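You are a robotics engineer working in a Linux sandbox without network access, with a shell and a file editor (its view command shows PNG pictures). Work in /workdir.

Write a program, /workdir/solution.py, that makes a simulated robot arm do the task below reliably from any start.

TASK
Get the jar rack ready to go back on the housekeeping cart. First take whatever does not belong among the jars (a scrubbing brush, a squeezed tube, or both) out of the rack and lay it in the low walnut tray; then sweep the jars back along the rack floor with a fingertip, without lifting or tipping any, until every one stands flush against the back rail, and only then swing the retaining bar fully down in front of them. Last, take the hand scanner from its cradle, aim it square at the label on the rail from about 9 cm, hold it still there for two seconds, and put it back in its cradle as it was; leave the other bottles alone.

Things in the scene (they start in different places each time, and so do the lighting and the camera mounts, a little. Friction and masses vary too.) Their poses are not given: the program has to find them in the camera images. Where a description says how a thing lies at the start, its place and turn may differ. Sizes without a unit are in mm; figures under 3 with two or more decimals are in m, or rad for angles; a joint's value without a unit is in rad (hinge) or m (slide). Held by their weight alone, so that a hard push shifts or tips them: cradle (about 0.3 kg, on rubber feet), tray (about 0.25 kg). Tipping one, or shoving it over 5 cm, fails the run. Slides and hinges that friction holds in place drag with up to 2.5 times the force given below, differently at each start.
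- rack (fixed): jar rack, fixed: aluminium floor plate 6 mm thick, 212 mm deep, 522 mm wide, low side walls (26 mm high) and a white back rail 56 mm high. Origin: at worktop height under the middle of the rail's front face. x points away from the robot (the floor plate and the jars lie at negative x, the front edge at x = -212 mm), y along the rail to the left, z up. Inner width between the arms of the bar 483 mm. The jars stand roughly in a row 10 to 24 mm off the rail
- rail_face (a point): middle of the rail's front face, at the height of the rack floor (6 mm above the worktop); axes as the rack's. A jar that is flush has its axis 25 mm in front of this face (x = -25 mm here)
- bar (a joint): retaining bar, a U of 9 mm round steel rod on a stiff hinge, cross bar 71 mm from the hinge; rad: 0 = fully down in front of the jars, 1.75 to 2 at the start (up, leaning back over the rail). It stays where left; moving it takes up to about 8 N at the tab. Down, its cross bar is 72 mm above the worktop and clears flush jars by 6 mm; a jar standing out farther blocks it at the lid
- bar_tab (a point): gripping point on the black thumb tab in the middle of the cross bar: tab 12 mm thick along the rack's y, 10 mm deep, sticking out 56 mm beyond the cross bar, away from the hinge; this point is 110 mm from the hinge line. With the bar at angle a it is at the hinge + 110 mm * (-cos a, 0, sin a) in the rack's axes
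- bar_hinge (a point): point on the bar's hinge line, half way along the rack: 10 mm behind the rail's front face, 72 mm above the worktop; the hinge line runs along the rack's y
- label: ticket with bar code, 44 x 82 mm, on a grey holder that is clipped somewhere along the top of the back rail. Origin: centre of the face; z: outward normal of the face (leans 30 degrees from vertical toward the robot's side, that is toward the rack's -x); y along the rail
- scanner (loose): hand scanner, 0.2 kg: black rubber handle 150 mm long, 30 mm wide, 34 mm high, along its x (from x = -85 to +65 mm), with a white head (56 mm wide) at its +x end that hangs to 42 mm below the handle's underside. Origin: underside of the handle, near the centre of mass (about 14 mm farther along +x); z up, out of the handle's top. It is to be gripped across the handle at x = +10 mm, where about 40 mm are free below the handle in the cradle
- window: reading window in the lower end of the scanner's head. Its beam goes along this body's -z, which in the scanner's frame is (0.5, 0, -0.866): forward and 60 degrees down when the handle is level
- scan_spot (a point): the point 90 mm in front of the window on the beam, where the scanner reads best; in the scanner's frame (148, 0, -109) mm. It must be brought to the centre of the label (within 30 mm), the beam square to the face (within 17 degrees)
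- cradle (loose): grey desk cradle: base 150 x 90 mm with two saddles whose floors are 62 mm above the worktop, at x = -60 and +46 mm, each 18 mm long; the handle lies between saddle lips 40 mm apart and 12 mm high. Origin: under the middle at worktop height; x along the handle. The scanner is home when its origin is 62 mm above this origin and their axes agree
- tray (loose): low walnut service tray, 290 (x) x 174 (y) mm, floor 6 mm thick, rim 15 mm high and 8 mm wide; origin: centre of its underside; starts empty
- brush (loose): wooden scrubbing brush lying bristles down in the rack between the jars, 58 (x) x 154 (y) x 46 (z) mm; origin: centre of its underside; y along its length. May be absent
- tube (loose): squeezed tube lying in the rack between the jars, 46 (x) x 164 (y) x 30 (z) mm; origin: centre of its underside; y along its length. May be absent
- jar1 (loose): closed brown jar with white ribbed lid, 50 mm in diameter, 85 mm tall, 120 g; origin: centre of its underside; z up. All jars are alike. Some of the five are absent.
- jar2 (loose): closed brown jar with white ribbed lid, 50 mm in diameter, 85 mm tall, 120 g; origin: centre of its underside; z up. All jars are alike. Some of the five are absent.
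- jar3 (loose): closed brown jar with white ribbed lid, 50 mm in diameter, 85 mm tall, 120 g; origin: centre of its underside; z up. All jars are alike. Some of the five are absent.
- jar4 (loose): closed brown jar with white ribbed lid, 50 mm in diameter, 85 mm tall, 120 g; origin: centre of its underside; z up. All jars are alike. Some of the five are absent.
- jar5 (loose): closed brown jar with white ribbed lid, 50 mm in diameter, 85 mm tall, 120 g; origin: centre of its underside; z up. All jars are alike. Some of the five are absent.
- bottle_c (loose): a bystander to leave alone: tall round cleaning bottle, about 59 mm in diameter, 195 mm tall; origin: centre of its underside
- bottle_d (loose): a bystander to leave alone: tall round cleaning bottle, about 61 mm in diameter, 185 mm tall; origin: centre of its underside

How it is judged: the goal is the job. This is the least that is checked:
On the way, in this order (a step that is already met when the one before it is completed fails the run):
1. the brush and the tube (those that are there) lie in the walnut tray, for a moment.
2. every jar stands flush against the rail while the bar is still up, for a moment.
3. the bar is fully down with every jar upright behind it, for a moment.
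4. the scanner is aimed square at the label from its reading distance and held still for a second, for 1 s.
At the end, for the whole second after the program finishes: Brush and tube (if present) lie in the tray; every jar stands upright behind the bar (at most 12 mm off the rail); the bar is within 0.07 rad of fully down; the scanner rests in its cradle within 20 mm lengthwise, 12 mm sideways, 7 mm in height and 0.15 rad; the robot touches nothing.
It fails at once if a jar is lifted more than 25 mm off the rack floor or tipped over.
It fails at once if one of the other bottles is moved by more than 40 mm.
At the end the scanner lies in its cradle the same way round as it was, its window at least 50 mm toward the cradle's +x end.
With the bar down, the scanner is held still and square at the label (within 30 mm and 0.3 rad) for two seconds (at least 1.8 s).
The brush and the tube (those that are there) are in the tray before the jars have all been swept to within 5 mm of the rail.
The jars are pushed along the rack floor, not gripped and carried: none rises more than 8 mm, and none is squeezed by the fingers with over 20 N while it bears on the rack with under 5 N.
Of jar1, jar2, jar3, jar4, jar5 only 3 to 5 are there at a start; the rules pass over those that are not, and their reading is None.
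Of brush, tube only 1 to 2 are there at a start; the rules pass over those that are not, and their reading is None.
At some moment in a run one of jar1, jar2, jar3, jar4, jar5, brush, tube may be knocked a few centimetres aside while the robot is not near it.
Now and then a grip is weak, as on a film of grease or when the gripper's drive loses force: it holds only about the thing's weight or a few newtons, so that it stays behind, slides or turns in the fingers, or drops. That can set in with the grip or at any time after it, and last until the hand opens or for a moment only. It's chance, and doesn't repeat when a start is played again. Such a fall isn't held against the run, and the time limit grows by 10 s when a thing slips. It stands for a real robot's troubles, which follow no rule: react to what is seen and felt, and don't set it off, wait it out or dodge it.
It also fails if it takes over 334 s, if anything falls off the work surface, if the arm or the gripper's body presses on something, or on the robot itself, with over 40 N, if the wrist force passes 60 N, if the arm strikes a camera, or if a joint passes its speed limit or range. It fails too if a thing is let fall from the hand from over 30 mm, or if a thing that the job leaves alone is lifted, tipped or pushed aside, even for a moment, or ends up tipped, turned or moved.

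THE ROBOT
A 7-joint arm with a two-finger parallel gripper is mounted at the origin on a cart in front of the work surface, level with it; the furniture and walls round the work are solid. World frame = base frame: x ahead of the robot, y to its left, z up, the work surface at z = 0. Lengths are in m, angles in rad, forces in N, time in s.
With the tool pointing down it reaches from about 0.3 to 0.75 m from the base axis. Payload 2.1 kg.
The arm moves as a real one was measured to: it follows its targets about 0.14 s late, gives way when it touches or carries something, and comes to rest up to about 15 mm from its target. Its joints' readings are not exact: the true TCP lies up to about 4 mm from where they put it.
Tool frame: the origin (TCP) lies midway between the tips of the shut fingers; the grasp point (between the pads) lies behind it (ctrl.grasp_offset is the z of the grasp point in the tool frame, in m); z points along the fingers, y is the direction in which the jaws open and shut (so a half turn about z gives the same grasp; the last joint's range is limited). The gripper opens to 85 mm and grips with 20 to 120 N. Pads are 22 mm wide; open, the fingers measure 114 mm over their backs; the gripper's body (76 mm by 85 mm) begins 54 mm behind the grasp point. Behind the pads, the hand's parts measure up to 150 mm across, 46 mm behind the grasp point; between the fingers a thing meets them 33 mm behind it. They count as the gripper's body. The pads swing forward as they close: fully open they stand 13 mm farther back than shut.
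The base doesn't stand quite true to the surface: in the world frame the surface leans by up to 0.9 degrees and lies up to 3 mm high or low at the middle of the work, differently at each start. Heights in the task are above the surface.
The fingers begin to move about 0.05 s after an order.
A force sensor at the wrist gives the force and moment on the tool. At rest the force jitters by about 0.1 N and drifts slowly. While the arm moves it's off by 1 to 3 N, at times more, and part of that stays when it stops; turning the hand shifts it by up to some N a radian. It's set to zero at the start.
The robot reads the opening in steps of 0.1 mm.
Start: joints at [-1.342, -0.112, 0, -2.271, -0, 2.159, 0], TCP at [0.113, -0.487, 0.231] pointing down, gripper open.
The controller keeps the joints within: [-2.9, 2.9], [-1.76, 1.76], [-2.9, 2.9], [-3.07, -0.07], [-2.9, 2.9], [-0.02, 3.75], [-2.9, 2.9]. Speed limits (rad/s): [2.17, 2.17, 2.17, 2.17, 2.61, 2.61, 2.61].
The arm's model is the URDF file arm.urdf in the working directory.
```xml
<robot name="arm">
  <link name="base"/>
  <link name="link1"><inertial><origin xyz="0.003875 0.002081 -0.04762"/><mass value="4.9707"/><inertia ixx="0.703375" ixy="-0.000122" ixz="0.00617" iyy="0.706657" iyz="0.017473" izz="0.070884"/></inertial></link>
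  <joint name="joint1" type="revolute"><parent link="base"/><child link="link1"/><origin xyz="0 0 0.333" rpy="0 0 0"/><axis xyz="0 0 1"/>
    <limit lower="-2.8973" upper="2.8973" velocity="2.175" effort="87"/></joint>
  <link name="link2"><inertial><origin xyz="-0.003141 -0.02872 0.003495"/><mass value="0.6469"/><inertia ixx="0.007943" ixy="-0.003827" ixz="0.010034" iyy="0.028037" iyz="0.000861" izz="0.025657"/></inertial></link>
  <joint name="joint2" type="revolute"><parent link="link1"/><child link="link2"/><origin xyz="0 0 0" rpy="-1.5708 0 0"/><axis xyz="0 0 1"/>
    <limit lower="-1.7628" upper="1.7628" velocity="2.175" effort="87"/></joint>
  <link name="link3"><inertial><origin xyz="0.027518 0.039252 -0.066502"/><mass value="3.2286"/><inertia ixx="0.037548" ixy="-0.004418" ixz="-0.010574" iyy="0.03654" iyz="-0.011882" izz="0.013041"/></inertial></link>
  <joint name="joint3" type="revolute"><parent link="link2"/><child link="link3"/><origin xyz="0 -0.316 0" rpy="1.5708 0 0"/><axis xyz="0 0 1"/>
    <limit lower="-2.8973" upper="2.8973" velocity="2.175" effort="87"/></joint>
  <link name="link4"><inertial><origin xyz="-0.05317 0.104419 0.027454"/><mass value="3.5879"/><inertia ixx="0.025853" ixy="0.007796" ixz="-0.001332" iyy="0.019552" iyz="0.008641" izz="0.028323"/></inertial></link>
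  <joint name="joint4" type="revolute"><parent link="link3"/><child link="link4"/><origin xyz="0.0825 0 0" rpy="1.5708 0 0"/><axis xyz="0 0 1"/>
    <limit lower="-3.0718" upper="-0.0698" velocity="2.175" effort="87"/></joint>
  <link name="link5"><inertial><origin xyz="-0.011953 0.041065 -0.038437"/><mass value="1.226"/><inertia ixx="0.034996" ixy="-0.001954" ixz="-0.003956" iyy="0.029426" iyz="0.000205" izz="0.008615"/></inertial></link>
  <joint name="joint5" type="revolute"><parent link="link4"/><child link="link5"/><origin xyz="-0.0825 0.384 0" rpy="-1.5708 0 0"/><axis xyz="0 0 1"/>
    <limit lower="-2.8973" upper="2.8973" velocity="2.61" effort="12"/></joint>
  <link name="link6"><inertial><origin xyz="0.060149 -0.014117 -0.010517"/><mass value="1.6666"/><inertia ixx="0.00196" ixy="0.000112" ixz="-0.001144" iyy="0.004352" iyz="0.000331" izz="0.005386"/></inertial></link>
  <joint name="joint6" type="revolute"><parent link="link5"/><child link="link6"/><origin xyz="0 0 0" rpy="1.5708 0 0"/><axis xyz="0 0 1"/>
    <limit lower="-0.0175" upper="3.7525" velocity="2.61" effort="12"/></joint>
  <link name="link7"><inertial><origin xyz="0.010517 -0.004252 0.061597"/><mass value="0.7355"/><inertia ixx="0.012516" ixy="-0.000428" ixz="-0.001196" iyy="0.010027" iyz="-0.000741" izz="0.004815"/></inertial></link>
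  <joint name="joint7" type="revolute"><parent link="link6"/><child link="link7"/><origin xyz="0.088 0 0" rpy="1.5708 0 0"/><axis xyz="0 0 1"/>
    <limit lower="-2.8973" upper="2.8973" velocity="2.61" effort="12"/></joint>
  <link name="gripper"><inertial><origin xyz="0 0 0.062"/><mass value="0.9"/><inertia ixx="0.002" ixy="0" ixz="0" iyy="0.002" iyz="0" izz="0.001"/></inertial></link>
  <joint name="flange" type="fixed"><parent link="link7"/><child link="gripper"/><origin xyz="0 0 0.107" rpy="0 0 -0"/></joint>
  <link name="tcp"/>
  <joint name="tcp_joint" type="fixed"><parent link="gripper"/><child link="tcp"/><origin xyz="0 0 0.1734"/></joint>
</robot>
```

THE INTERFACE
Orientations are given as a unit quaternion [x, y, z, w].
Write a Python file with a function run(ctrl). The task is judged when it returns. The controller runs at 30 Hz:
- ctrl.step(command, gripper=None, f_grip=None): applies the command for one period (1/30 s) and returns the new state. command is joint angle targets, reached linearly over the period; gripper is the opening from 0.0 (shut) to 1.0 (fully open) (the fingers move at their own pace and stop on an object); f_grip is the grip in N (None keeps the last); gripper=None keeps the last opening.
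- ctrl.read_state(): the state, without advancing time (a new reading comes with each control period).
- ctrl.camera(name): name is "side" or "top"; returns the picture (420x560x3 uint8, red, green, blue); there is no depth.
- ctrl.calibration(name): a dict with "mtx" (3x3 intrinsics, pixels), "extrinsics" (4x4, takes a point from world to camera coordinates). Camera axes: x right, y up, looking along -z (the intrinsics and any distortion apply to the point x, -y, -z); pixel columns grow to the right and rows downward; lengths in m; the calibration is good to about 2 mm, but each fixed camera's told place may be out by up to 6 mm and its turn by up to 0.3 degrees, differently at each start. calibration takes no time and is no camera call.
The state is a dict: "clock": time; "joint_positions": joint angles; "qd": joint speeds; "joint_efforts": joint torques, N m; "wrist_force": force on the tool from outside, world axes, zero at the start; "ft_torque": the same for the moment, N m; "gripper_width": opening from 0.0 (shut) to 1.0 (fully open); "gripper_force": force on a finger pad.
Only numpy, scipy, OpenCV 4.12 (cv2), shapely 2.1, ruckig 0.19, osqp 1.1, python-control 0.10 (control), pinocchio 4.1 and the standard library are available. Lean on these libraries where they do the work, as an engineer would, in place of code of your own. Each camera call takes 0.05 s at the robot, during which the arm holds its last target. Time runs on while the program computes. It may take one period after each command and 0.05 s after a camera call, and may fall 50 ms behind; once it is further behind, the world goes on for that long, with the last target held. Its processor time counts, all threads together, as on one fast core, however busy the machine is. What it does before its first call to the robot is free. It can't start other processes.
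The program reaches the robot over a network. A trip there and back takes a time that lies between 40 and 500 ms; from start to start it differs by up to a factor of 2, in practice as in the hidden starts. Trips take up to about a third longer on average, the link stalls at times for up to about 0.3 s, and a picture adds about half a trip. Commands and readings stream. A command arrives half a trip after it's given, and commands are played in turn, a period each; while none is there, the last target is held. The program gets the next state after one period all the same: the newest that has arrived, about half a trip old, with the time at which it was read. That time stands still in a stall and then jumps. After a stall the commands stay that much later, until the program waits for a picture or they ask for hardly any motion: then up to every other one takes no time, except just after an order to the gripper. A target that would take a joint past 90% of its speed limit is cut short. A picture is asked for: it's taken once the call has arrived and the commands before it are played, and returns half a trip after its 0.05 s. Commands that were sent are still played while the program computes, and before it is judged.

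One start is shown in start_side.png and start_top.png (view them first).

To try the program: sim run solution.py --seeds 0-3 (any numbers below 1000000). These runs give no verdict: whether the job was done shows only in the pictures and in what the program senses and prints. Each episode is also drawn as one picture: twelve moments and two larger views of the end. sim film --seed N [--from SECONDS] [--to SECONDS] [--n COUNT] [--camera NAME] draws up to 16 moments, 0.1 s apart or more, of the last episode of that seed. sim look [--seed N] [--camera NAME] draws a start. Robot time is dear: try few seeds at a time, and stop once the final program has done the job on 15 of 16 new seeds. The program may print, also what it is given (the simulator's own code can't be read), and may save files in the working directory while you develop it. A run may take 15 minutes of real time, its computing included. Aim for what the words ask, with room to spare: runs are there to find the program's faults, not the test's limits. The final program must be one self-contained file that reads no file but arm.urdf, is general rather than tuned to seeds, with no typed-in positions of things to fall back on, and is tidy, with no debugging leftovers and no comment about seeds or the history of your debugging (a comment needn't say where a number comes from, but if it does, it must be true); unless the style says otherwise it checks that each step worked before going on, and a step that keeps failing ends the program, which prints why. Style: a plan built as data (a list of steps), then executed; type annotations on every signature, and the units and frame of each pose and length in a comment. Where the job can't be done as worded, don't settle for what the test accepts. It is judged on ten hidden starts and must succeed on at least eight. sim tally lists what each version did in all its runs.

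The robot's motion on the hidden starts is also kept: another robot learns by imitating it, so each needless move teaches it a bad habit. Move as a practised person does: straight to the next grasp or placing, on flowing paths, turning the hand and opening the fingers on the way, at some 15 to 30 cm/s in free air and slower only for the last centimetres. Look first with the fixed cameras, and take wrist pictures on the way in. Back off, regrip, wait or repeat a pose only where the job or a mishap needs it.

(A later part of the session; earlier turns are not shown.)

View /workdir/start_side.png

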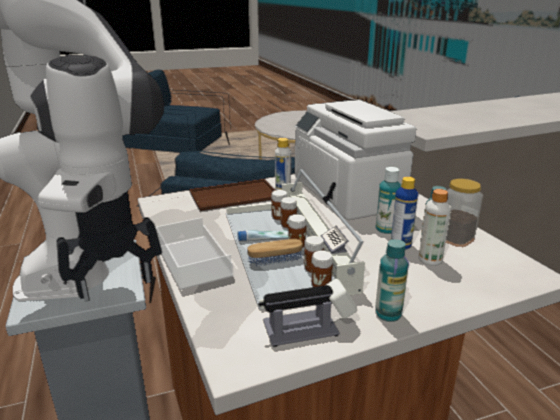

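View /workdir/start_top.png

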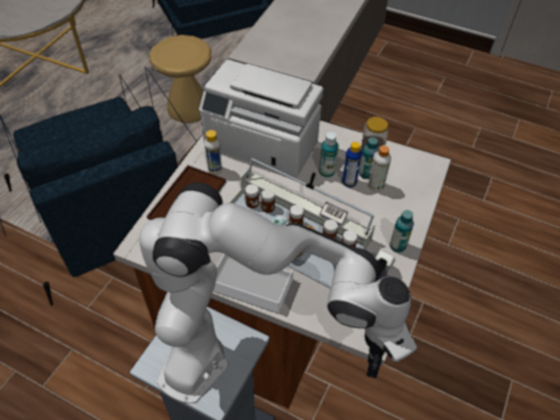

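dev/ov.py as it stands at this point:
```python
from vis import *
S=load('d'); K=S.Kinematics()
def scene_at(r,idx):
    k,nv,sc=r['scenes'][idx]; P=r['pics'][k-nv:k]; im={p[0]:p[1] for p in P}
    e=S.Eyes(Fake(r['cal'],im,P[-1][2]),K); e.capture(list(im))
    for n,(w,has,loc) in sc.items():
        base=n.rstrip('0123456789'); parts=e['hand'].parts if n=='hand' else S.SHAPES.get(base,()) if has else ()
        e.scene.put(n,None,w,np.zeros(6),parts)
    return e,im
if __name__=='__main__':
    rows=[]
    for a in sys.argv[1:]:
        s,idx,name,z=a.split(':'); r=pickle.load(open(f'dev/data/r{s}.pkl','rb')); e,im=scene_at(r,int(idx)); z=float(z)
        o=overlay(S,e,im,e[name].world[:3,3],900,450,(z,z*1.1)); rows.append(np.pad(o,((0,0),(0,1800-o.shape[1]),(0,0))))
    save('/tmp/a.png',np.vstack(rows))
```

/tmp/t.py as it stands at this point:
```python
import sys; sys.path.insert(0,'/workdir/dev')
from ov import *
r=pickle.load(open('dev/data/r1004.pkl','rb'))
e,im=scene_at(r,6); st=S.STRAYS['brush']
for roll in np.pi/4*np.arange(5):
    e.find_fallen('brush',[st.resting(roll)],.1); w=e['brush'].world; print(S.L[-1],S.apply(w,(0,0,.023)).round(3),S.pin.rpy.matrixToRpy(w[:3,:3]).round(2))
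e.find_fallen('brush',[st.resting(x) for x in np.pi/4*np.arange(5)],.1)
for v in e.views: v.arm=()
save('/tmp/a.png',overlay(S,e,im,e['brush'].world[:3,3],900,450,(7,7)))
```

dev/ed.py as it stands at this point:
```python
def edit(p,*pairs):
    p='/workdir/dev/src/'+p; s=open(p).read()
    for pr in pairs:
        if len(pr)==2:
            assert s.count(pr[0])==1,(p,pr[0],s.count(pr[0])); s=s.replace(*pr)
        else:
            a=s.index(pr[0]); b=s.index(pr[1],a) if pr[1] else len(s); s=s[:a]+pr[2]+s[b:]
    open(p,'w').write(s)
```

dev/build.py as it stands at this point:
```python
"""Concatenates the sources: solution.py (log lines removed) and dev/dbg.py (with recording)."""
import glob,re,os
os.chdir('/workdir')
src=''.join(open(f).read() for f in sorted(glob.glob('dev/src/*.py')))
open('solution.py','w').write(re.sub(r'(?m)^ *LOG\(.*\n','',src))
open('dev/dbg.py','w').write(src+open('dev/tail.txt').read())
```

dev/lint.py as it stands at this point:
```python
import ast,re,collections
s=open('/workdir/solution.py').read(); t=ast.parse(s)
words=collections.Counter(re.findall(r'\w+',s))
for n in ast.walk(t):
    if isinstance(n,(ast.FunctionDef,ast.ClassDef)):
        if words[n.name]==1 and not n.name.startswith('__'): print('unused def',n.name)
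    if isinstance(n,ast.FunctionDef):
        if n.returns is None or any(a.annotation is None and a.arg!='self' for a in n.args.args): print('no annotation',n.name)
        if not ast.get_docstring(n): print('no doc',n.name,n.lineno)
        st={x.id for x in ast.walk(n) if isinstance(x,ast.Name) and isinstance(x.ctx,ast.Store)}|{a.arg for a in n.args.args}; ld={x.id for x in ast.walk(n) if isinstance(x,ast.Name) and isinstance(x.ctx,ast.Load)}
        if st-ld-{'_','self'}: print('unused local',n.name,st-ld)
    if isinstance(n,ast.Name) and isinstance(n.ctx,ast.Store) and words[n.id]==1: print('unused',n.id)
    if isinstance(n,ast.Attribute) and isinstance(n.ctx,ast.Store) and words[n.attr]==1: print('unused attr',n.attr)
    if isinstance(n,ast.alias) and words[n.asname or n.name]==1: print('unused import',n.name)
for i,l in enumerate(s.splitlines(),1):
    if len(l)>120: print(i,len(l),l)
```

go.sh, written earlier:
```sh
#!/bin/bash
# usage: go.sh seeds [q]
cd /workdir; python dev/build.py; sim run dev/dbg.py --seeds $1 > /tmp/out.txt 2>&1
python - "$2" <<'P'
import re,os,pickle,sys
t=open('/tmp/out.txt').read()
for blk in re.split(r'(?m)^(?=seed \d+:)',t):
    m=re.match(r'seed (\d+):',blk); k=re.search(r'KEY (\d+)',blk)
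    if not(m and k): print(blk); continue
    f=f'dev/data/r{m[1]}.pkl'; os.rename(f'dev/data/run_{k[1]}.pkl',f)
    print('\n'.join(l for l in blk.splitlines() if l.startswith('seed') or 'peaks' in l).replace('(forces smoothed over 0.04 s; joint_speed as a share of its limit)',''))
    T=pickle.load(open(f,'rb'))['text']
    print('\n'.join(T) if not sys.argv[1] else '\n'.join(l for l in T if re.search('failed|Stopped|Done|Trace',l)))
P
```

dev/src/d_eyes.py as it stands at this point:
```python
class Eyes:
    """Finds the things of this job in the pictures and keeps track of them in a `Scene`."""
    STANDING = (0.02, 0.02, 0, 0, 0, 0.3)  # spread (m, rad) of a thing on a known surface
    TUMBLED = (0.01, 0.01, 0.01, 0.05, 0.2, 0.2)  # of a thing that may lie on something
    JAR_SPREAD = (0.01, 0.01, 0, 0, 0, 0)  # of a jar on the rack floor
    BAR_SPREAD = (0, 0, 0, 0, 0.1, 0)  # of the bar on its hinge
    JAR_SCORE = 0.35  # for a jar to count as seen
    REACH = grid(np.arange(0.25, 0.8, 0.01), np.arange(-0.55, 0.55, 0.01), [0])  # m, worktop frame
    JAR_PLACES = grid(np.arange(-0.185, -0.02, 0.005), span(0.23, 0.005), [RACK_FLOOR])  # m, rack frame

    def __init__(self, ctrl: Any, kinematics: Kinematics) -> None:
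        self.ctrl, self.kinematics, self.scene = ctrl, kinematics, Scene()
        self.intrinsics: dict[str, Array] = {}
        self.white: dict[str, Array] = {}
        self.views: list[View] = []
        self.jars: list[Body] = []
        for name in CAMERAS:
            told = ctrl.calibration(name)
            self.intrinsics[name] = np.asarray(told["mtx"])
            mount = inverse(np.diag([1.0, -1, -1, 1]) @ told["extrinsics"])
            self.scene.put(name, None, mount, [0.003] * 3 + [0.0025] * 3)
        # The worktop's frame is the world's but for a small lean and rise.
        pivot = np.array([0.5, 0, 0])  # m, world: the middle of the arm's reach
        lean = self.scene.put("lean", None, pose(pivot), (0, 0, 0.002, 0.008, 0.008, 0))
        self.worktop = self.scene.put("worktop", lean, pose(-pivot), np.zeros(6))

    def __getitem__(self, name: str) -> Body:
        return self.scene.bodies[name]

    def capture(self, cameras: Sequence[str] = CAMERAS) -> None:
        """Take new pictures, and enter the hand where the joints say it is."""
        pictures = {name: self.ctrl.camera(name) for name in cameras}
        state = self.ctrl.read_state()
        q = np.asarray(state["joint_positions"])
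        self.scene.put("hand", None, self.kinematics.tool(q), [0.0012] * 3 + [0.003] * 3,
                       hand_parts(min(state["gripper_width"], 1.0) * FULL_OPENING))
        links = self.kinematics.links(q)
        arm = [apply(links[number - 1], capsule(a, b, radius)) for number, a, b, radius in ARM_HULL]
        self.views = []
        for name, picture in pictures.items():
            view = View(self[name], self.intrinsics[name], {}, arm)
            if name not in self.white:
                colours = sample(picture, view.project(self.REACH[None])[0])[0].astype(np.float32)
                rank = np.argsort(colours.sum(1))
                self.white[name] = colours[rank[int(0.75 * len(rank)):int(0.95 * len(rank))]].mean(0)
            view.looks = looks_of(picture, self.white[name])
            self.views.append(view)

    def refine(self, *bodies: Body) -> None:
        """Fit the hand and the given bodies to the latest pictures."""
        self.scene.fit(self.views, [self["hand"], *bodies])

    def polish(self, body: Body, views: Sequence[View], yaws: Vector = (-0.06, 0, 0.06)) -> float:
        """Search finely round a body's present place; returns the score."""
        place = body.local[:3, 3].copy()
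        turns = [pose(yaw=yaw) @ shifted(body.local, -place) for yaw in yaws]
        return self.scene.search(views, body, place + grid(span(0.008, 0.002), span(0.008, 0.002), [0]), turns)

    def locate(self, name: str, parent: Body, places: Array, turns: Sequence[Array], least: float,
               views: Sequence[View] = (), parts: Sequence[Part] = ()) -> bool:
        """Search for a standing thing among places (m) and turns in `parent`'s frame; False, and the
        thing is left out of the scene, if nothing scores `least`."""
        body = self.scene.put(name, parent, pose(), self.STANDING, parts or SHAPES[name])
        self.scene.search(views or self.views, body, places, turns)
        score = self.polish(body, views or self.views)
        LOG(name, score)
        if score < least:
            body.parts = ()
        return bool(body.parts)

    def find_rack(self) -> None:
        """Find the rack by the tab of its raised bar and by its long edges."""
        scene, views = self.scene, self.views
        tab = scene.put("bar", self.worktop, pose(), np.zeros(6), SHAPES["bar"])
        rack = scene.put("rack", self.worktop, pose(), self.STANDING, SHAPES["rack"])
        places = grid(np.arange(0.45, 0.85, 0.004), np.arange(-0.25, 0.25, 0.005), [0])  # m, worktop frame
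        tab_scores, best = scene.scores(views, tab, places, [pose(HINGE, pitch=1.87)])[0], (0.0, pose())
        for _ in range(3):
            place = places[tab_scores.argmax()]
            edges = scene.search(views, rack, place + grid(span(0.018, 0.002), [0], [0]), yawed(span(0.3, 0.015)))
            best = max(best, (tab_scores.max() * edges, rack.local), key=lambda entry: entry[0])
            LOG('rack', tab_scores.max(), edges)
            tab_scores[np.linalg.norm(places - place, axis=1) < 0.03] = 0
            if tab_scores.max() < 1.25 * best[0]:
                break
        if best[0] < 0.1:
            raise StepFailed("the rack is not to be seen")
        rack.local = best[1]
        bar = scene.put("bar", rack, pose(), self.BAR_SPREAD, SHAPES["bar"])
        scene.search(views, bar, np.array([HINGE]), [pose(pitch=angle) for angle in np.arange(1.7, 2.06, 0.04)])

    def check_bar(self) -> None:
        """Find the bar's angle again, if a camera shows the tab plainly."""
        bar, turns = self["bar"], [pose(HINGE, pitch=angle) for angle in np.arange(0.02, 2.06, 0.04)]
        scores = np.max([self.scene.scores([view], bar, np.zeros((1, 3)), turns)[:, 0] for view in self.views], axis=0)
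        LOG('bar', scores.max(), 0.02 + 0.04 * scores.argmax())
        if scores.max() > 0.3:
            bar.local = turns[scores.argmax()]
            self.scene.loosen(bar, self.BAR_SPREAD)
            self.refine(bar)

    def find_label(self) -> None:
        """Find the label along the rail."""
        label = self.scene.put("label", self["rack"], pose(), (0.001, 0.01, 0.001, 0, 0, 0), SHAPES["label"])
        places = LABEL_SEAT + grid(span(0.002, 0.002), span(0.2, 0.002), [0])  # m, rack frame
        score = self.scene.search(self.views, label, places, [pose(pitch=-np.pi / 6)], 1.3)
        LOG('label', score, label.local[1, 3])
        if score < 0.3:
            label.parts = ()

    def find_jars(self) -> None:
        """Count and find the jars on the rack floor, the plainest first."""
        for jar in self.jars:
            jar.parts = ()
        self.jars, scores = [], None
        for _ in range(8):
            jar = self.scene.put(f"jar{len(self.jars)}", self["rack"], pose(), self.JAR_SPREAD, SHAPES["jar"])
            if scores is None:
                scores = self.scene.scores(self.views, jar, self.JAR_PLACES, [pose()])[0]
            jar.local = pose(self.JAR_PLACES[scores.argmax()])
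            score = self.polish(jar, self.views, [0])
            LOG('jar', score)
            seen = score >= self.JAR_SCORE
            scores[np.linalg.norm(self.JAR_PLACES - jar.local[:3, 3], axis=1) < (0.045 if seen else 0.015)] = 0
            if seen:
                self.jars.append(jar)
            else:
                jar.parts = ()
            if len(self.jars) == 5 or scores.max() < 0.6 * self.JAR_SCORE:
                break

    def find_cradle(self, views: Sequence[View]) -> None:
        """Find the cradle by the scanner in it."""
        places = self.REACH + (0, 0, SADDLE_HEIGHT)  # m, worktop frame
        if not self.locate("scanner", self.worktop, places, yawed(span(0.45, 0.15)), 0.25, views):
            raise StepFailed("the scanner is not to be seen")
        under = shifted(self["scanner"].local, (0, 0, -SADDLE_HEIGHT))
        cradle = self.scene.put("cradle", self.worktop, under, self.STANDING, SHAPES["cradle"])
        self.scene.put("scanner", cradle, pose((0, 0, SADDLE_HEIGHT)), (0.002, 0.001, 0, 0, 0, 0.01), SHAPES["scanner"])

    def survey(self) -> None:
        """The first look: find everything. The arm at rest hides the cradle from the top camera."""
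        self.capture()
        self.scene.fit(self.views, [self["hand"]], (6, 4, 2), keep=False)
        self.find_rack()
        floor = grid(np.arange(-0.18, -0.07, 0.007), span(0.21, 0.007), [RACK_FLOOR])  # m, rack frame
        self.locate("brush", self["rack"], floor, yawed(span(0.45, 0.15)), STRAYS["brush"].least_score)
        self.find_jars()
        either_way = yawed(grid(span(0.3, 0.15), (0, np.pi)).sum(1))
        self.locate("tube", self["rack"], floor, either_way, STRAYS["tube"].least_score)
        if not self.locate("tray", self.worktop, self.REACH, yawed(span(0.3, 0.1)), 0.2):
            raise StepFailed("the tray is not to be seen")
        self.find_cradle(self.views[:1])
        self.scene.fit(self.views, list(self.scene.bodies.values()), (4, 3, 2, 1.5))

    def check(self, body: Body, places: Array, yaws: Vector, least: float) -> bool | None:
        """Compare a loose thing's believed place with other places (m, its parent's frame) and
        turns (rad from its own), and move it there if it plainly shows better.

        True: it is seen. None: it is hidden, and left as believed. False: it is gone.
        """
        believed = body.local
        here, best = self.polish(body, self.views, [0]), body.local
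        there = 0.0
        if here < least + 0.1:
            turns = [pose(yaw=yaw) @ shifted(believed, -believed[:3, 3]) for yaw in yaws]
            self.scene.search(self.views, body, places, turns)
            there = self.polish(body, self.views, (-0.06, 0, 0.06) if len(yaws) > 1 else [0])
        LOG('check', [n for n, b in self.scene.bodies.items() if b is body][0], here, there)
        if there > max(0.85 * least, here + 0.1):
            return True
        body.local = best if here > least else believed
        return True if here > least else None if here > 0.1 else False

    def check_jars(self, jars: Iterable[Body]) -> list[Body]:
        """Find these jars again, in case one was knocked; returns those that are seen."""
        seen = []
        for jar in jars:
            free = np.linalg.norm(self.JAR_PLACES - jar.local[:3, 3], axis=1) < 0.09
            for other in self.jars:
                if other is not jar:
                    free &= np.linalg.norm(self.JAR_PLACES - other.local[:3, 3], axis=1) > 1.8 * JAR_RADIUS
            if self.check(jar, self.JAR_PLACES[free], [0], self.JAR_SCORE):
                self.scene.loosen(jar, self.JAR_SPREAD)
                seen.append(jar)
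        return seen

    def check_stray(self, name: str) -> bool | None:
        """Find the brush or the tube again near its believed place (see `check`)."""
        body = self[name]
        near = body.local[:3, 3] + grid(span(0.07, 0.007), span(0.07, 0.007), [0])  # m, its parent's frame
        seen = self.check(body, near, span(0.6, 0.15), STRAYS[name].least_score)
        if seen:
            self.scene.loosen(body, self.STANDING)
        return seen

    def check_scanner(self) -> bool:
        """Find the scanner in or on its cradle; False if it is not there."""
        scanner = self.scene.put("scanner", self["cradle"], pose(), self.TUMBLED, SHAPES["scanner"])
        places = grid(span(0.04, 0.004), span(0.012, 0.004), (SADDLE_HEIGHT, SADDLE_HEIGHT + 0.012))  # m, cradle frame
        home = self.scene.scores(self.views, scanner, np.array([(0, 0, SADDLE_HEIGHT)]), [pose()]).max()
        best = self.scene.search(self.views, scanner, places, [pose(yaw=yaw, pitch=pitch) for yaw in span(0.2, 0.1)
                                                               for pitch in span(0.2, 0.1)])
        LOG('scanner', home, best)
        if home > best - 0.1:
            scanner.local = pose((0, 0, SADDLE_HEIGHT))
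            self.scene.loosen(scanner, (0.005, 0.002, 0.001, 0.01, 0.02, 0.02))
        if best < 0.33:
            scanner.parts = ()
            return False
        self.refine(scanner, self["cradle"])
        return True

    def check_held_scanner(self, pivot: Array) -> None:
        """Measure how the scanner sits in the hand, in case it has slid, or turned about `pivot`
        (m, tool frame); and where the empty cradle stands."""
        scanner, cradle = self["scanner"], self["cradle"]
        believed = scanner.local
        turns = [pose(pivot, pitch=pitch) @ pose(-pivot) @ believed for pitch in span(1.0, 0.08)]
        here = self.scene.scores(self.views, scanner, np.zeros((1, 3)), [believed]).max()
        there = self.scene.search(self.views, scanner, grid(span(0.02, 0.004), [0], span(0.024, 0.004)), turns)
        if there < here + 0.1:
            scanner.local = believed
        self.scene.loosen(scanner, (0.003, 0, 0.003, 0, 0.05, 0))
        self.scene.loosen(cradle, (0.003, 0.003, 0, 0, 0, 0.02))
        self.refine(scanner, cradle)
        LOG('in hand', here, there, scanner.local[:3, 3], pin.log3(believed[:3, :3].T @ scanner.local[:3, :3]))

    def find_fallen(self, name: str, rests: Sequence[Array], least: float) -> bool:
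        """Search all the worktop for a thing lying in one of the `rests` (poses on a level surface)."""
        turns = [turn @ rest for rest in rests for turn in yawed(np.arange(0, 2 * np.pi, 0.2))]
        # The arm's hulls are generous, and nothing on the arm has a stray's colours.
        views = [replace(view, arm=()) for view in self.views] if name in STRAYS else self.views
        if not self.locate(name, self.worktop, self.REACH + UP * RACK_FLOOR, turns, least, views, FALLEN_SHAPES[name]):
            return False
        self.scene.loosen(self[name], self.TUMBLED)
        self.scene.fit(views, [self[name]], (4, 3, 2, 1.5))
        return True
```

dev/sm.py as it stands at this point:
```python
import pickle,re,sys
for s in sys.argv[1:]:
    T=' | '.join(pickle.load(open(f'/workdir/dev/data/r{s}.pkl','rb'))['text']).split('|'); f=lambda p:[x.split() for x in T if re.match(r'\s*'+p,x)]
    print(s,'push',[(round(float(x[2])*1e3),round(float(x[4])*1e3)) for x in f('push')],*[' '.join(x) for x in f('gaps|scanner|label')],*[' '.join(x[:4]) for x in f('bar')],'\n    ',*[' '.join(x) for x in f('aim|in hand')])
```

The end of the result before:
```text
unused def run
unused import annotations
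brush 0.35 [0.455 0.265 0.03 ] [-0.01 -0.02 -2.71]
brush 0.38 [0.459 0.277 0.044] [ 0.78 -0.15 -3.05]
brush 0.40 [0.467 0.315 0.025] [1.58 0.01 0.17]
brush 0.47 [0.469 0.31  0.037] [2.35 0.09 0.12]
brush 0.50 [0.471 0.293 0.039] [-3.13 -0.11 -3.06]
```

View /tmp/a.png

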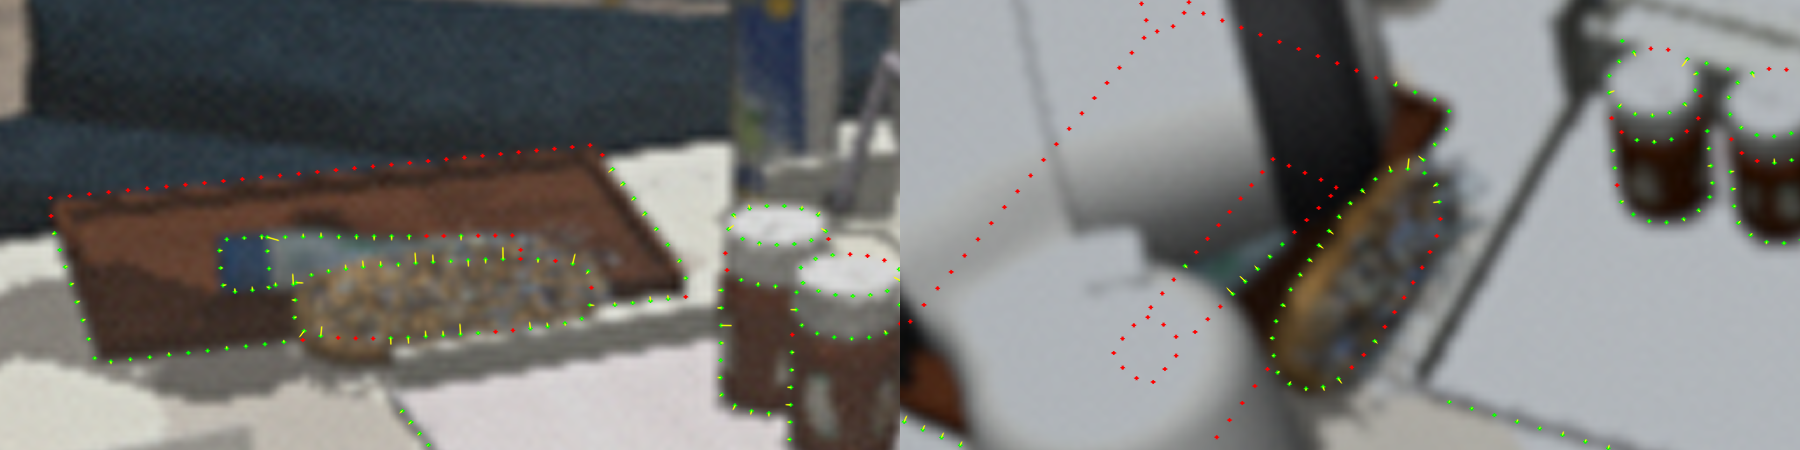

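```bash
cd /workdir; echo "lay the brush:1.3" > dev/fault.txt; dev/go.sh 4 | cut -c1-260; echo "lay the tube:0.9" > dev/fault.txt; dev/go.sh 9 | cut -c1-260; : > dev/fault.txt
```

```text

seed 4: ran (58.67 s, 5.59 s of it while the program computed)
  peaks : {'wrist_N': 19.17, 'joint_speed': 0.51}
seed 4 drawn, picture: /workdir/pics/film_45_4.png
  0.0 s: find everything
        rack 0.843 0.518 | brush 0.810 | jar 0.783 | jar 0.728 | jar 0.655 | jar 0.633 | jar 0.237 | jar 0.233 | jar 0.203 | tube 0.692 | tray 0.413 | scanner 0.768
  0.0 s: lay the tube in the tray
        laid [0.0013 0.0004 0.0011] [-0.8221 -1.3414  5.0421] 0.033 | check tube 0.532 0.000 | check brush 1.018 0.000 | check jar0 0.779 0.000 | check jar1 0.710 0.000 | check jar2 0.655 0.000 | check jar3 0.640 0.000
  9.9 s: lay the brush in the tray
        laid [-0.0007  0.0017 -0.0507] [ 0.2574 -0.9623 -0.9339] 0.000
 17.5 s: failed: the brush slipped from the fingers
        check tube 0.547 0.000 | check brush 0.024 0.090 | check jar0 0.780 0.000 | check jar1 0.709 0.000 | check jar2 0.657 0.000 | check jar3 0.659 0.000 | bar 1.007 1.900
 18.3 s: lay the brush in the tray
        check jar0 0.774 0.000 | check jar1 0.714 0.000 | check jar2 0.658 0.000 | check jar3 0.656 0.000 | brush 0.494 | laid [ 0.0017 -0.     -0.0129] [-3.1217 -3.3591 13.7802] 0.055 | check tube 0.615 0.000 | check brush 0.293 0.288 | jar 0.729 | jar 0.799 
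 28.7 s: sweep the jars to the rail
        push 0.024 0.191 True -0.000 [-4.9223 -0.8632  3.7955] | check jar0 0.806 0.000 | check jar1 0.739 0.000 | check jar2 0.683 0.000 | push 0.018 0.129 True 0.002 [-4.7914 -0.3627  5.3058] | check jar1 0.742 0.000 | check jar2 0.770 0.000 | push 0.023 -0.
 39.3 s: swing the bar down
        check jar0 0.622 0.000 | check jar1 0.796 0.000 | check jar2 0.519 0.000 | check jar3 0.388 0.388 | gaps [-0.1 -0.6 -0.1  1.3] | bar False -0.044 3.298 [-13.0517  -0.366   11.6239] 0.012
 45.5 s: take the scanner
 48.6 s: scan the label
        in hand 0.626 0.639 [-0.0169 -0.      0.0049] [ 0.     -0.0051  0.    ] | aim [-0.0015 -0.0012 -0.0016] [-0.0066 -0.0013  0.0041] | in hand 0.625 0.635 [-0.017  -0.      0.0051] [ 0.     -0.0016  0.    ] | aim [ 0.     -0.0005 -0.0003] [-0.0028 -0.006 
 52.7 s: put the scanner back
        laid [ 0.0017 -0.0011  0.0002] [-1.1256  2.0643  4.5045] 0.029
 55.6 s: look the job over
        check tube 0.554 0.000 | check brush 0.285 0.303 | check jar0 0.250 0.249 | check jar1 0.408 0.413 | check jar2 0.387 0.391 | check jar3 0.212 0.218 | scanner 0.801 0.789
Done: rack cleared, jars flush, bar down, label scanned, scanner back in its cradle.
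end

seed 9: ran (53.52 s, 2.17 s of it while the program computed)
  peaks : {'wrist_N': 21.32, 'joint_speed': 0.45}
seed 9 drawn, picture: /workdir/pics/film_46_9.png
  0.0 s: find everything
        rack 0.682 0.602 | brush 0.113 | jar 0.732 | jar 0.705 | jar 0.677 | jar 0.604 | tube 0.665 | tray 0.409 | scanner 0.652
  0.0 s: lay the tube in the tray
        laid [ 0.006   0.054  -0.1314] [-0.667   2.011   0.0996] 0.000
  8.3 s: failed: the tube slipped from the fingers
        check tube 0.031 0.424 | check jar0 0.625 0.000 | check jar1 0.791 0.000 | check jar2 0.740 0.000 | check jar3 0.634 0.000 | bar 0.881 1.980
  8.8 s: lay the tube in the tray
        laid [ 0.0552  0.2868 -0.109 ] [-0.2713 -0.1744  1.7978] 0.000
 13.6 s: failed: the tube slipped from the fingers
        check tube 0.379 0.951 | check jar0 0.662 0.000 | check jar1 0.782 0.000 | check jar2 0.766 0.000 | check jar3 0.637 0.000 | bar 0.860 1.980
 14.3 s: lay the tube in the tray
        laid [-0.0001  0.0006  0.001 ] [-1.354  -1.8529  4.9835] 0.033 | check tube 0.565 0.000 | jar 0.737 | jar 0.784 | jar 0.738 | jar 0.630 | label 0.679 0.138
 20.1 s: sweep the jars to the rail
        push 0.043 0.128 True 0.003 [-6.6538  0.0412  6.5695] | check jar1 0.847 0.000 | check jar2 0.692 0.000 | check jar3 0.651 0.000 | push 0.024 0.003 True 0.002 [-5.047   0.3447  4.3518] | check jar1 0.855 0.000 | check jar2 0.703 0.000 | push 0.068 -0.1
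 32.3 s: swing the bar down
        check jar0 0.675 0.000 | check jar1 0.778 0.000 | check jar2 0.776 0.000 | check jar3 0.522 0.000 | gaps [-0.3  0.2 -0.4  0. ] | bar False -0.058 3.209 [-14.0936   0.4868  12.7234] 0.011
 38.4 s: take the scanner
 41.9 s: scan the label
        in hand 0.500 0.522 [-0.017  -0.      0.0039] [-0.      0.0041  0.    ] | aim [-0.0013 -0.0051 -0.0013] [-0.0076  0.0031  0.0024] | in hand 0.535 0.535 [-0.0174 -0.      0.0038] [-0.     -0.0011  0.    ] | aim [-0.0015 -0.0021 -0.0005] [-0.0023  0.0017
 47.0 s: put the scanner back
        laid [ 0.0014 -0.0011 -0.0006] [-1.1504  2.3793  4.8657] 0.029
 50.7 s: look the job over
        check tube 0.075 0.967 | check jar0 0.185 0.196 | check jar1 0.485 0.000 | check jar2 0.475 0.000 | check jar3 0.256 0.246 | scanner 0.729 0.733
Done: rack cleared, jars flush, bar down, label scanned, scanner back in its cradle.
end
```

```bash
cd /workdir/dev; python - <<'E'
import pickle,numpy as np,pinocchio as pin
r=pickle.load(open('data/r9.pkl','rb'))
for i,s in enumerate(r['scenes']):
    if 'tube' in s[2]: w=s[2]['tube'][0]; print(i,s[0],w[:3,3].round(3),pin.rpy.matrixToRpy(w[:3,:3]).round(2),s[2]['tube'][2][:3,3].round(3))
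E
python ov.py 9:-1:tube:6 9:4:tube:6 4:-1:brush:6
```

View /tmp/a.png

```text
1 2 [0.517 0.036 0.006] [ 0.    0.01 -0.04] [-0.126  0.064  0.006]
2 4 [0.52  0.108 0.005] [-0.    0.01 -0.35] [0.52  0.108 0.006]
3 4 [0.519 0.108 0.004] [-0.01  0.01 -0.35] [0.519 0.108 0.006]
4 6 [0.465 0.13  0.005] [-0.01  0.01 -0.33] [0.465 0.13  0.006]
5 6 [0.465 0.13  0.005] [-0.01  0.01 -0.33] [0.465 0.13  0.006]
6 8 [0.452 0.395 0.004] [-0.    0.02 -0.07] [ 0.001 -0.003  0.006]
7 9 [0.452 0.395 0.004] [-0.    0.02 -0.07] [ 0.001 -0.003  0.006]
8 10 [0.452 0.395 0.004] [-0.    0.02 -0.07] [ 0.001 -0.003  0.006]
9 11 [0.452 0.395 0.004] [-0.    0.02 -0.07] [ 0.001 -0.003  0.006]
10 13 [0.452 0.395 0.004] [-0.    0.02 -0.07] [ 0.001 -0.003  0.006]
11 15 [0.452 0.395 0.004] [-0.    0.02 -0.07] [ 0.001 -0.003  0.006]
12 17 [0.452 0.396 0.003] [-0.    0.02 -0.07] [ 0.001 -0.003  0.006]
13 19 [0.401 0.446 0.004] [-0.01  0.02 -0.24] [-0.053  0.045  0.006]
14 19 [0.401 0.446 0.005] [-0.01  0.02 -0.24] [-0.053  0.045  0.006]
```

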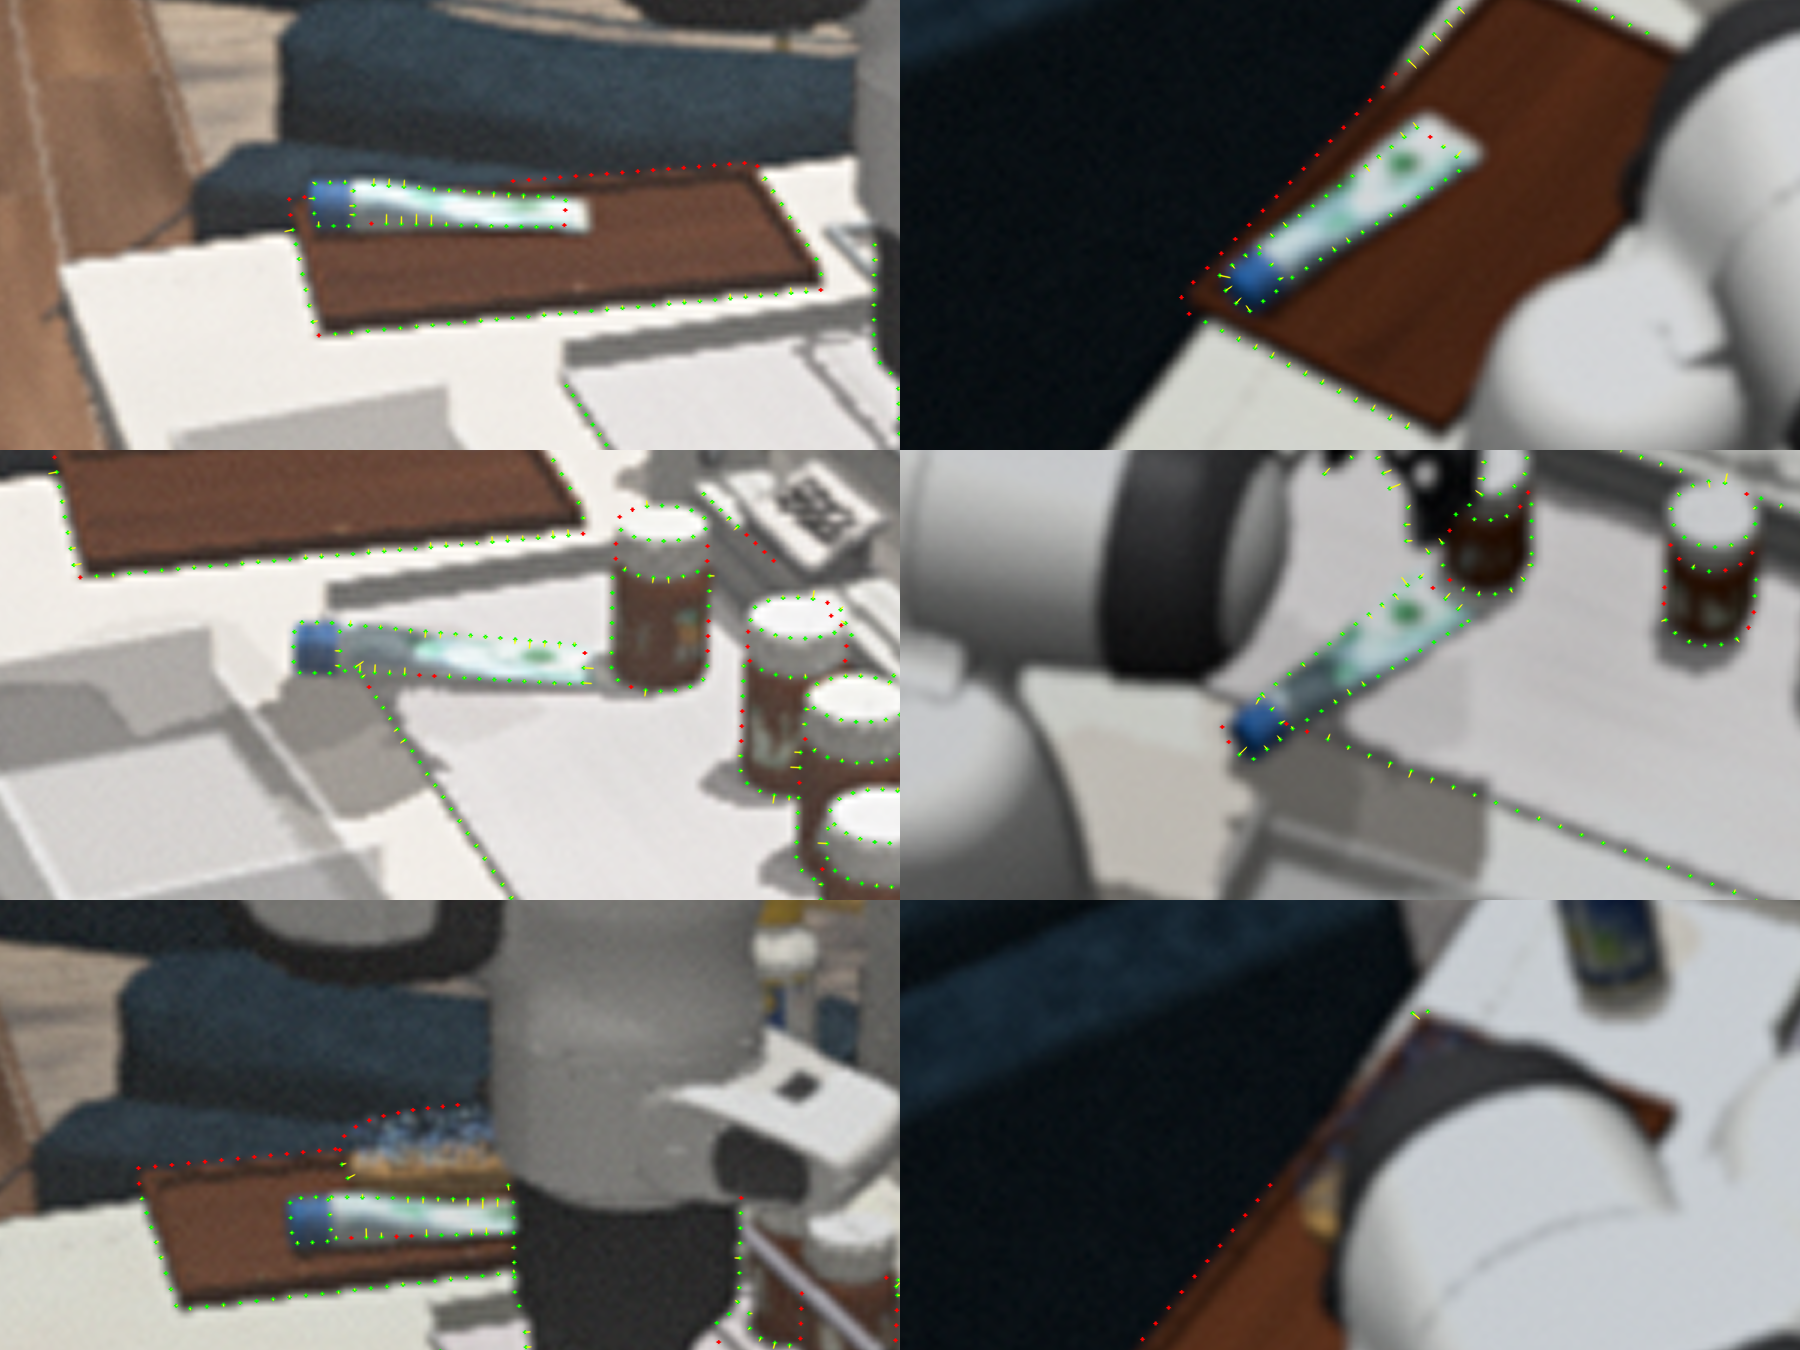

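```bash
cd /workdir; cat > /tmp/t.py <<'E'
import sys; sys.path.insert(0,'/workdir/dev')
from ov import *
r=pickle.load(open('dev/data/r9.pkl','rb'))
for q,w,g,st in r['steps']:
    if 10.6<st['clock']<12.9: print(round(st['clock'],2),K.tool(st['joint_positions'])[:3,3].round(3),np.round(st['wrist_force'],1),round(g*85),round(st['gripper_width']*85,1),round(st['gripper_force'],1))
E
python /tmp/t.py
```

```text
10.62 [0.507 0.118 0.117] [ 0.3 -0.9 -1.6] 64 64.0 0.0
10.66 [0.508 0.117 0.111] [ 0.7 -1.  -1.8] 64 64.0 0.0
10.69 [0.508 0.115 0.105] [-1.1 -1.4 -1.6] 64 64.0 0.0
10.72 [0.508 0.114 0.1  ] [ 0.8 -1.2 -0.9] 64 64.0 0.0
10.76 [0.508 0.114 0.094] [-0.8 -0.8  0.2] 64 64.0 0.0
10.78 [0.508 0.114 0.089] [-1.1 -1.1 -1.1] 64 64.0 0.0
10.82 [0.508 0.113 0.082] [ 0.2  0.6 -0.6] 64 64.0 0.0
10.85 [0.508 0.113 0.078] [ 0.6 -0.9  1.6] 64 64.0 0.0
10.89 [0.508 0.113 0.07 ] [ 1.3 -0.8  0.1] 64 64.0 0.0
10.93 [0.508 0.113 0.064] [ 1.  -0.5 -0.3] 64 64.0 0.0
10.96 [0.508 0.113 0.059] [0.7 0.3 0.5] 64 64.0 0.0
10.98 [0.508 0.113 0.055] [0.5 0.6 0.2] 64 64.0 0.0
11.02 [0.509 0.113 0.05 ] [-0.4  1.  -2. ] 64 64.0 0.0
11.06 [0.509 0.113 0.045] [-1.   1.2 -1.7] 64 64.0 0.0
11.09 [0.508 0.113 0.041] [-0.7  1.6  0.3] 64 64.0 0.0
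11.12 [0.508 0.113 0.038] [-0.6  0.3  0.2] 64 64.0 0.0
11.16 [0.508 0.113 0.036] [-0.8 -0.2 -0.1] 64 64.0 0.0
11.19 [0.508 0.113 0.033] [0.4 0.1 0. ] 64 64.0 0.0
11.22 [0.508 0.113 0.031] [ 0.4  0.  -1.1] 64 64.0 0.0
11.25 [0.508 0.113 0.029] [ 1.  -0.1 -0.7] 64 64.0 0.0
11.28 [0.508 0.113 0.027] [ 0.4  0.2 -0.1] 64 64.0 0.0
11.32 [0.508 0.113 0.024] [ 0.1 -0.4 -0.2] 64 64.0 0.0
11.35 [0.508 0.112 0.022] [-0.5  0.1 -0.9] 64 64.0 0.0
11.38 [0.508 0.112 0.02 ] [-0.1 -0.8 -0.4] 64 64.0 0.0
11.42 [0.508 0.112 0.018] [ 0.  -0.3 -0.5] 64 64.0 0.0
11.45 [0.508 0.112 0.015] [-0.1 -0.3 -0.1] 64 64.0 0.0
11.49 [0.508 0.112 0.013] [-0.4 -0.4 -0. ] 64 64.0 0.0
11.52 [0.508 0.112 0.012] [ 0.1 -0.8 -0.7] 64 64.0 0.0
11.56 [0.508 0.112 0.011] [-0.  -0.2 -1. ] 64 64.0 0.0
11.59 [0.508 0.112 0.011] [-0.5 -0.1 -0.7] 64 64.0 0.0
11.62 [0.508 0.112 0.01 ] [-1.  -0.2 -1. ] 64 64.0 0.0
11.65 [0.508 0.112 0.01 ] [-0.5 -0.1 -0.1] 64 64.0 0.0
11.68 [0.508 0.112 0.01 ] [-0.4  0.1 -0.2] 0 64.0 0.0
11.72 [0.508 0.112 0.01 ] [-0.4  0.1 -0.3] 0 64.0 0.0
11.75 [0.508 0.112 0.01 ] [-0.2  0.1 -0.2] 0 64.0 0.0
11.78 [0.508 0.112 0.01 ] [-0.3  0.  -0.1] 0 63.4 0.0
11.82 [0.508 0.112 0.01 ] [-0.5  0.  -0.6] 0 58.3 0.0
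11.86 [0.508 0.112 0.01 ] [-0.3  0.1 -0.2] 0 53.4 0.0
11.88 [0.508 0.112 0.01 ] [-0.9  0.9  2.8] 0 49.7 2.0
11.93 [0.509 0.113 0.011] [-1.6  1.6  7.1] 0 43.5 2.9
11.96 [0.51  0.113 0.012] [-1.6  0.1  8.9] 0 38.5 15.6
11.99 [0.511 0.114 0.012] [0.2 0.3 0.5] 0 37.7 21.1
12.02 [0.511 0.113 0.012] [0.6 0.5 0.1] 0 37.7 21.1
12.06 [0.511 0.113 0.012] [-0.1  0.6  2.2] 0 37.7 22.7
12.09 [0.511 0.113 0.012] [-0.5  0.7  2.4] 0 37.7 22.6
12.12 [0.511 0.113 0.012] [-0.1  1.1  1.6] 0 37.7 22.4
12.12 [0.511 0.113 0.012] [-0.1  1.1  1.6] 0 37.7 22.4
12.12 [0.511 0.113 0.012] [-0.1  1.1  1.6] 0 37.7 22.4
12.12 [0.511 0.113 0.012] [-0.1  1.1  1.6] 0 37.7 22.4
12.26 [0.508 0.113 0.016] [ 0.5 -0.7 -0.5] 0 34.9 1.7
12.29 [0.508 0.113 0.019] [-0.  -0.1 -0.1] 0 29.6 0.0
12.32 [0.507 0.112 0.021] [ 0.   0.7 -0.5] 0 25.6 0.0
12.36 [0.506 0.112 0.024] [ 0.3  0.6 -0.3] 0 18.9 0.0
12.39 [0.505 0.112 0.028] [ 0.3  1.5 -0.9] 0 13.6 0.0
12.42 [0.504 0.112 0.031] [-0.9  1.2 -1.1] 0 9.6 0.0
12.46 [0.501 0.111 0.037] [-0.4  1.4 -0.9] 0 2.9 0.0
12.48 [0.5   0.111 0.041] [-1.6  1.5 -2.3] 0 0.5 0.0
12.53 [0.497 0.11  0.05 ] [-0.4 -0.1 -2.2] 0 0.0 0.0
12.55 [0.496 0.11  0.055] [-0.2 -0.3 -0.7] 0 0.0 0.0
12.59 [0.493 0.109 0.065] [ 0.6  0.7 -1.5] 0 0.0 0.0
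12.62 [0.491 0.109 0.071] [ 0.6  2.1 -2.6] 0 0.0 0.0
12.65 [0.488 0.109 0.079] [ 0.6  0.7 -0.4] 0 0.0 0.0
12.68 [0.486 0.109 0.087] [ 0.9  0.7 -0.3] 0 0.0 0.0
12.72 [0.483 0.108 0.097] [-0.9 -1.1 -0.9] 0 0.0 0.0
12.75 [0.481 0.108 0.103] [-0.1 -0.8 -1. ] 0 0.0 0.0
12.79 [0.479 0.108 0.111] [-1.  -0.5 -1.2] 0 0.0 0.0
12.82 [0.477 0.108 0.116] [0.1 0.3 0.6] 0 0.0 0.0
12.86 [0.476 0.108 0.12 ] [-0.3 -0.   2. ] 0 0.0 0.0
12.89 [0.475 0.108 0.122] [-1.   0.   1.8] 0 0.0 0.0
```

```bash
cd /workdir; sim film --seed 9 --from 11.6 --to 12.7 --n 12 --camera side; cd dev; python ov.py 9:3:tube:7
```

View /tmp/a.png

```text
picture: /workdir/pics/part_4_9.png
```

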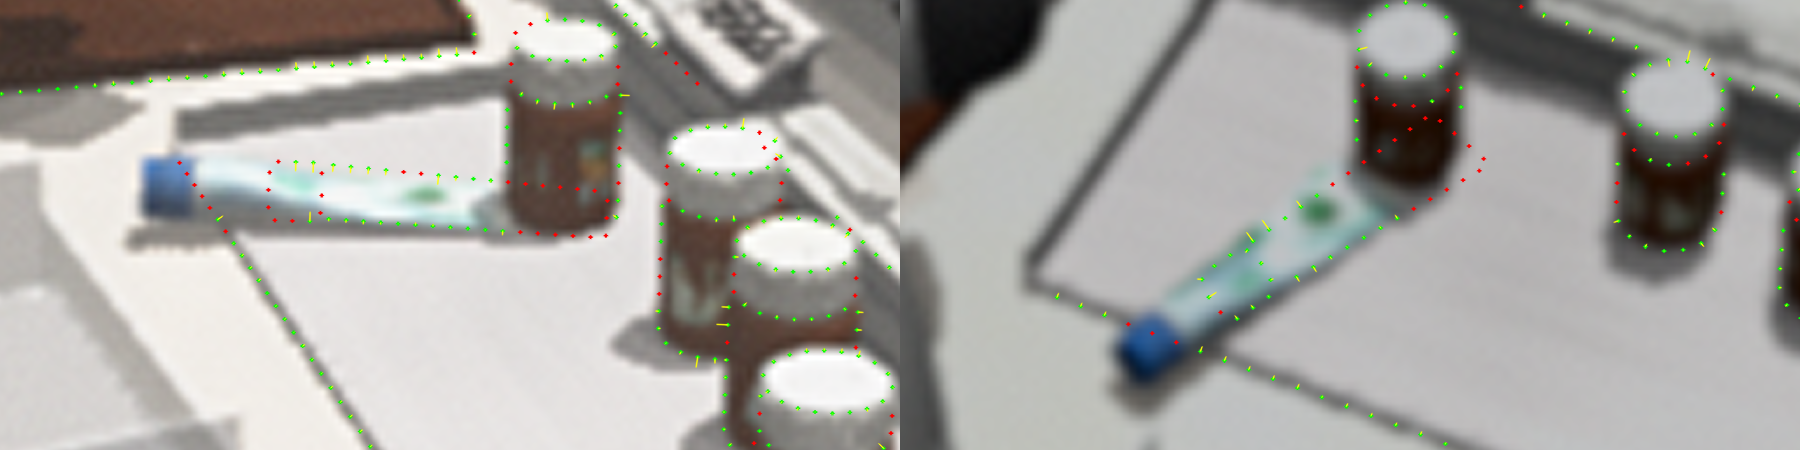

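```bash
cd /workdir/dev; python - <<'E'
from ed import edit
edit('d_eyes.py',
("""        body = self[name]
        near = body.local[:3, 3] + grid(span(0.07, 0.007), span(0.07, 0.007), [0])  # m, its parent's frame
        seen = self.check(body, near, span(0.6, 0.15), STRAYS[name].least_score)
""","""        body = self[name]
        believed = body.local[:3, 3].copy()  # m, its parent's frame
        near = believed + grid(span(0.07, 0.007), span(0.07, 0.007), [0])
        seen = self.check(body, near, span(0.6, 0.15), STRAYS[name].least_score)
        if np.abs(body.local[:3, 3] - believed).max() > 0.05:  # at the edge of the search: it may lie farther still
            return self.check_stray(name)
"""))
E
cd ..; python dev/build.py; python dev/lint.py | grep -v 'no doc'; cat > /tmp/t.py <<'E'
import sys; sys.path.insert(0,'/workdir/dev')
from ov import *
r=pickle.load(open('dev/data/r9.pkl','rb')); e,im=scene_at(r,2); e['tube'].parent=e.worktop; e['tube'].local=S.inverse(e.worktop.world)@r['scenes'][1][2]['tube'][0]
print(e.check_stray('tube'),S.L,e['tube'].world[:3,3])
for s in (4,9,6):
    r=pickle.load(open(f'dev/data/r{s}.pkl','rb')); T=[float(l.split()[0]) for l in r['text'] if 'scan the label' in l or 'scanner back' in l and 'Done' not in l]
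    X=[(st['clock'],S.apply(K.tool(st['joint_positions']),(0.13,0,0.12)),np.linalg.norm(K.jacobian(st['joint_positions'],K.tcp)[:3]@st['qd'])) for *_,st in r['steps'] if T[0]+1<st['clock']<T[1]+.5]
    t=np.array([x[0] for x in X]); p=np.array([x[1] for x in X]); v=np.array([x[2] for x in X]); ref=p[np.searchsorted(t,T[1]-1)]
    for lim in (.005,.01,.02):
        i=np.searchsorted(t,T[1]-1); bad=np.flatnonzero(v>lim); a=bad[bad<i].max(); b=bad[bad>i].min(); print(s,lim,round(t[b-1]-t[a+1],2),np.linalg.norm(p[a+1:b]-ref,axis=1).max().round(4),end=' | ')
    print()
E
python /tmp/t.py
```

```text
unused def run
unused import annotations
True ['check tube 0.03 0.68', 'check tube 0.73 0.00'] [0.4682 0.1197 0.0062]
Traceback (most recent call last):
  File "/tmp/t.py", line 10, in <module>
    i=np.searchsorted(t,T[1]-1); bad=np.flatnonzero(v>lim); a=bad[bad<i].max(); b=bad[bad>i].min(); print(s,lim,round(t[b-1]-t[a+1],2),np.linalg.norm(p[a+1:b]-ref,axis=1).max().round(4),end=' | ')
                                                                                  ~~~~~~~~~~~~~~^^
ValueError: zero-size array to reduction operation minimum which has no identity
```

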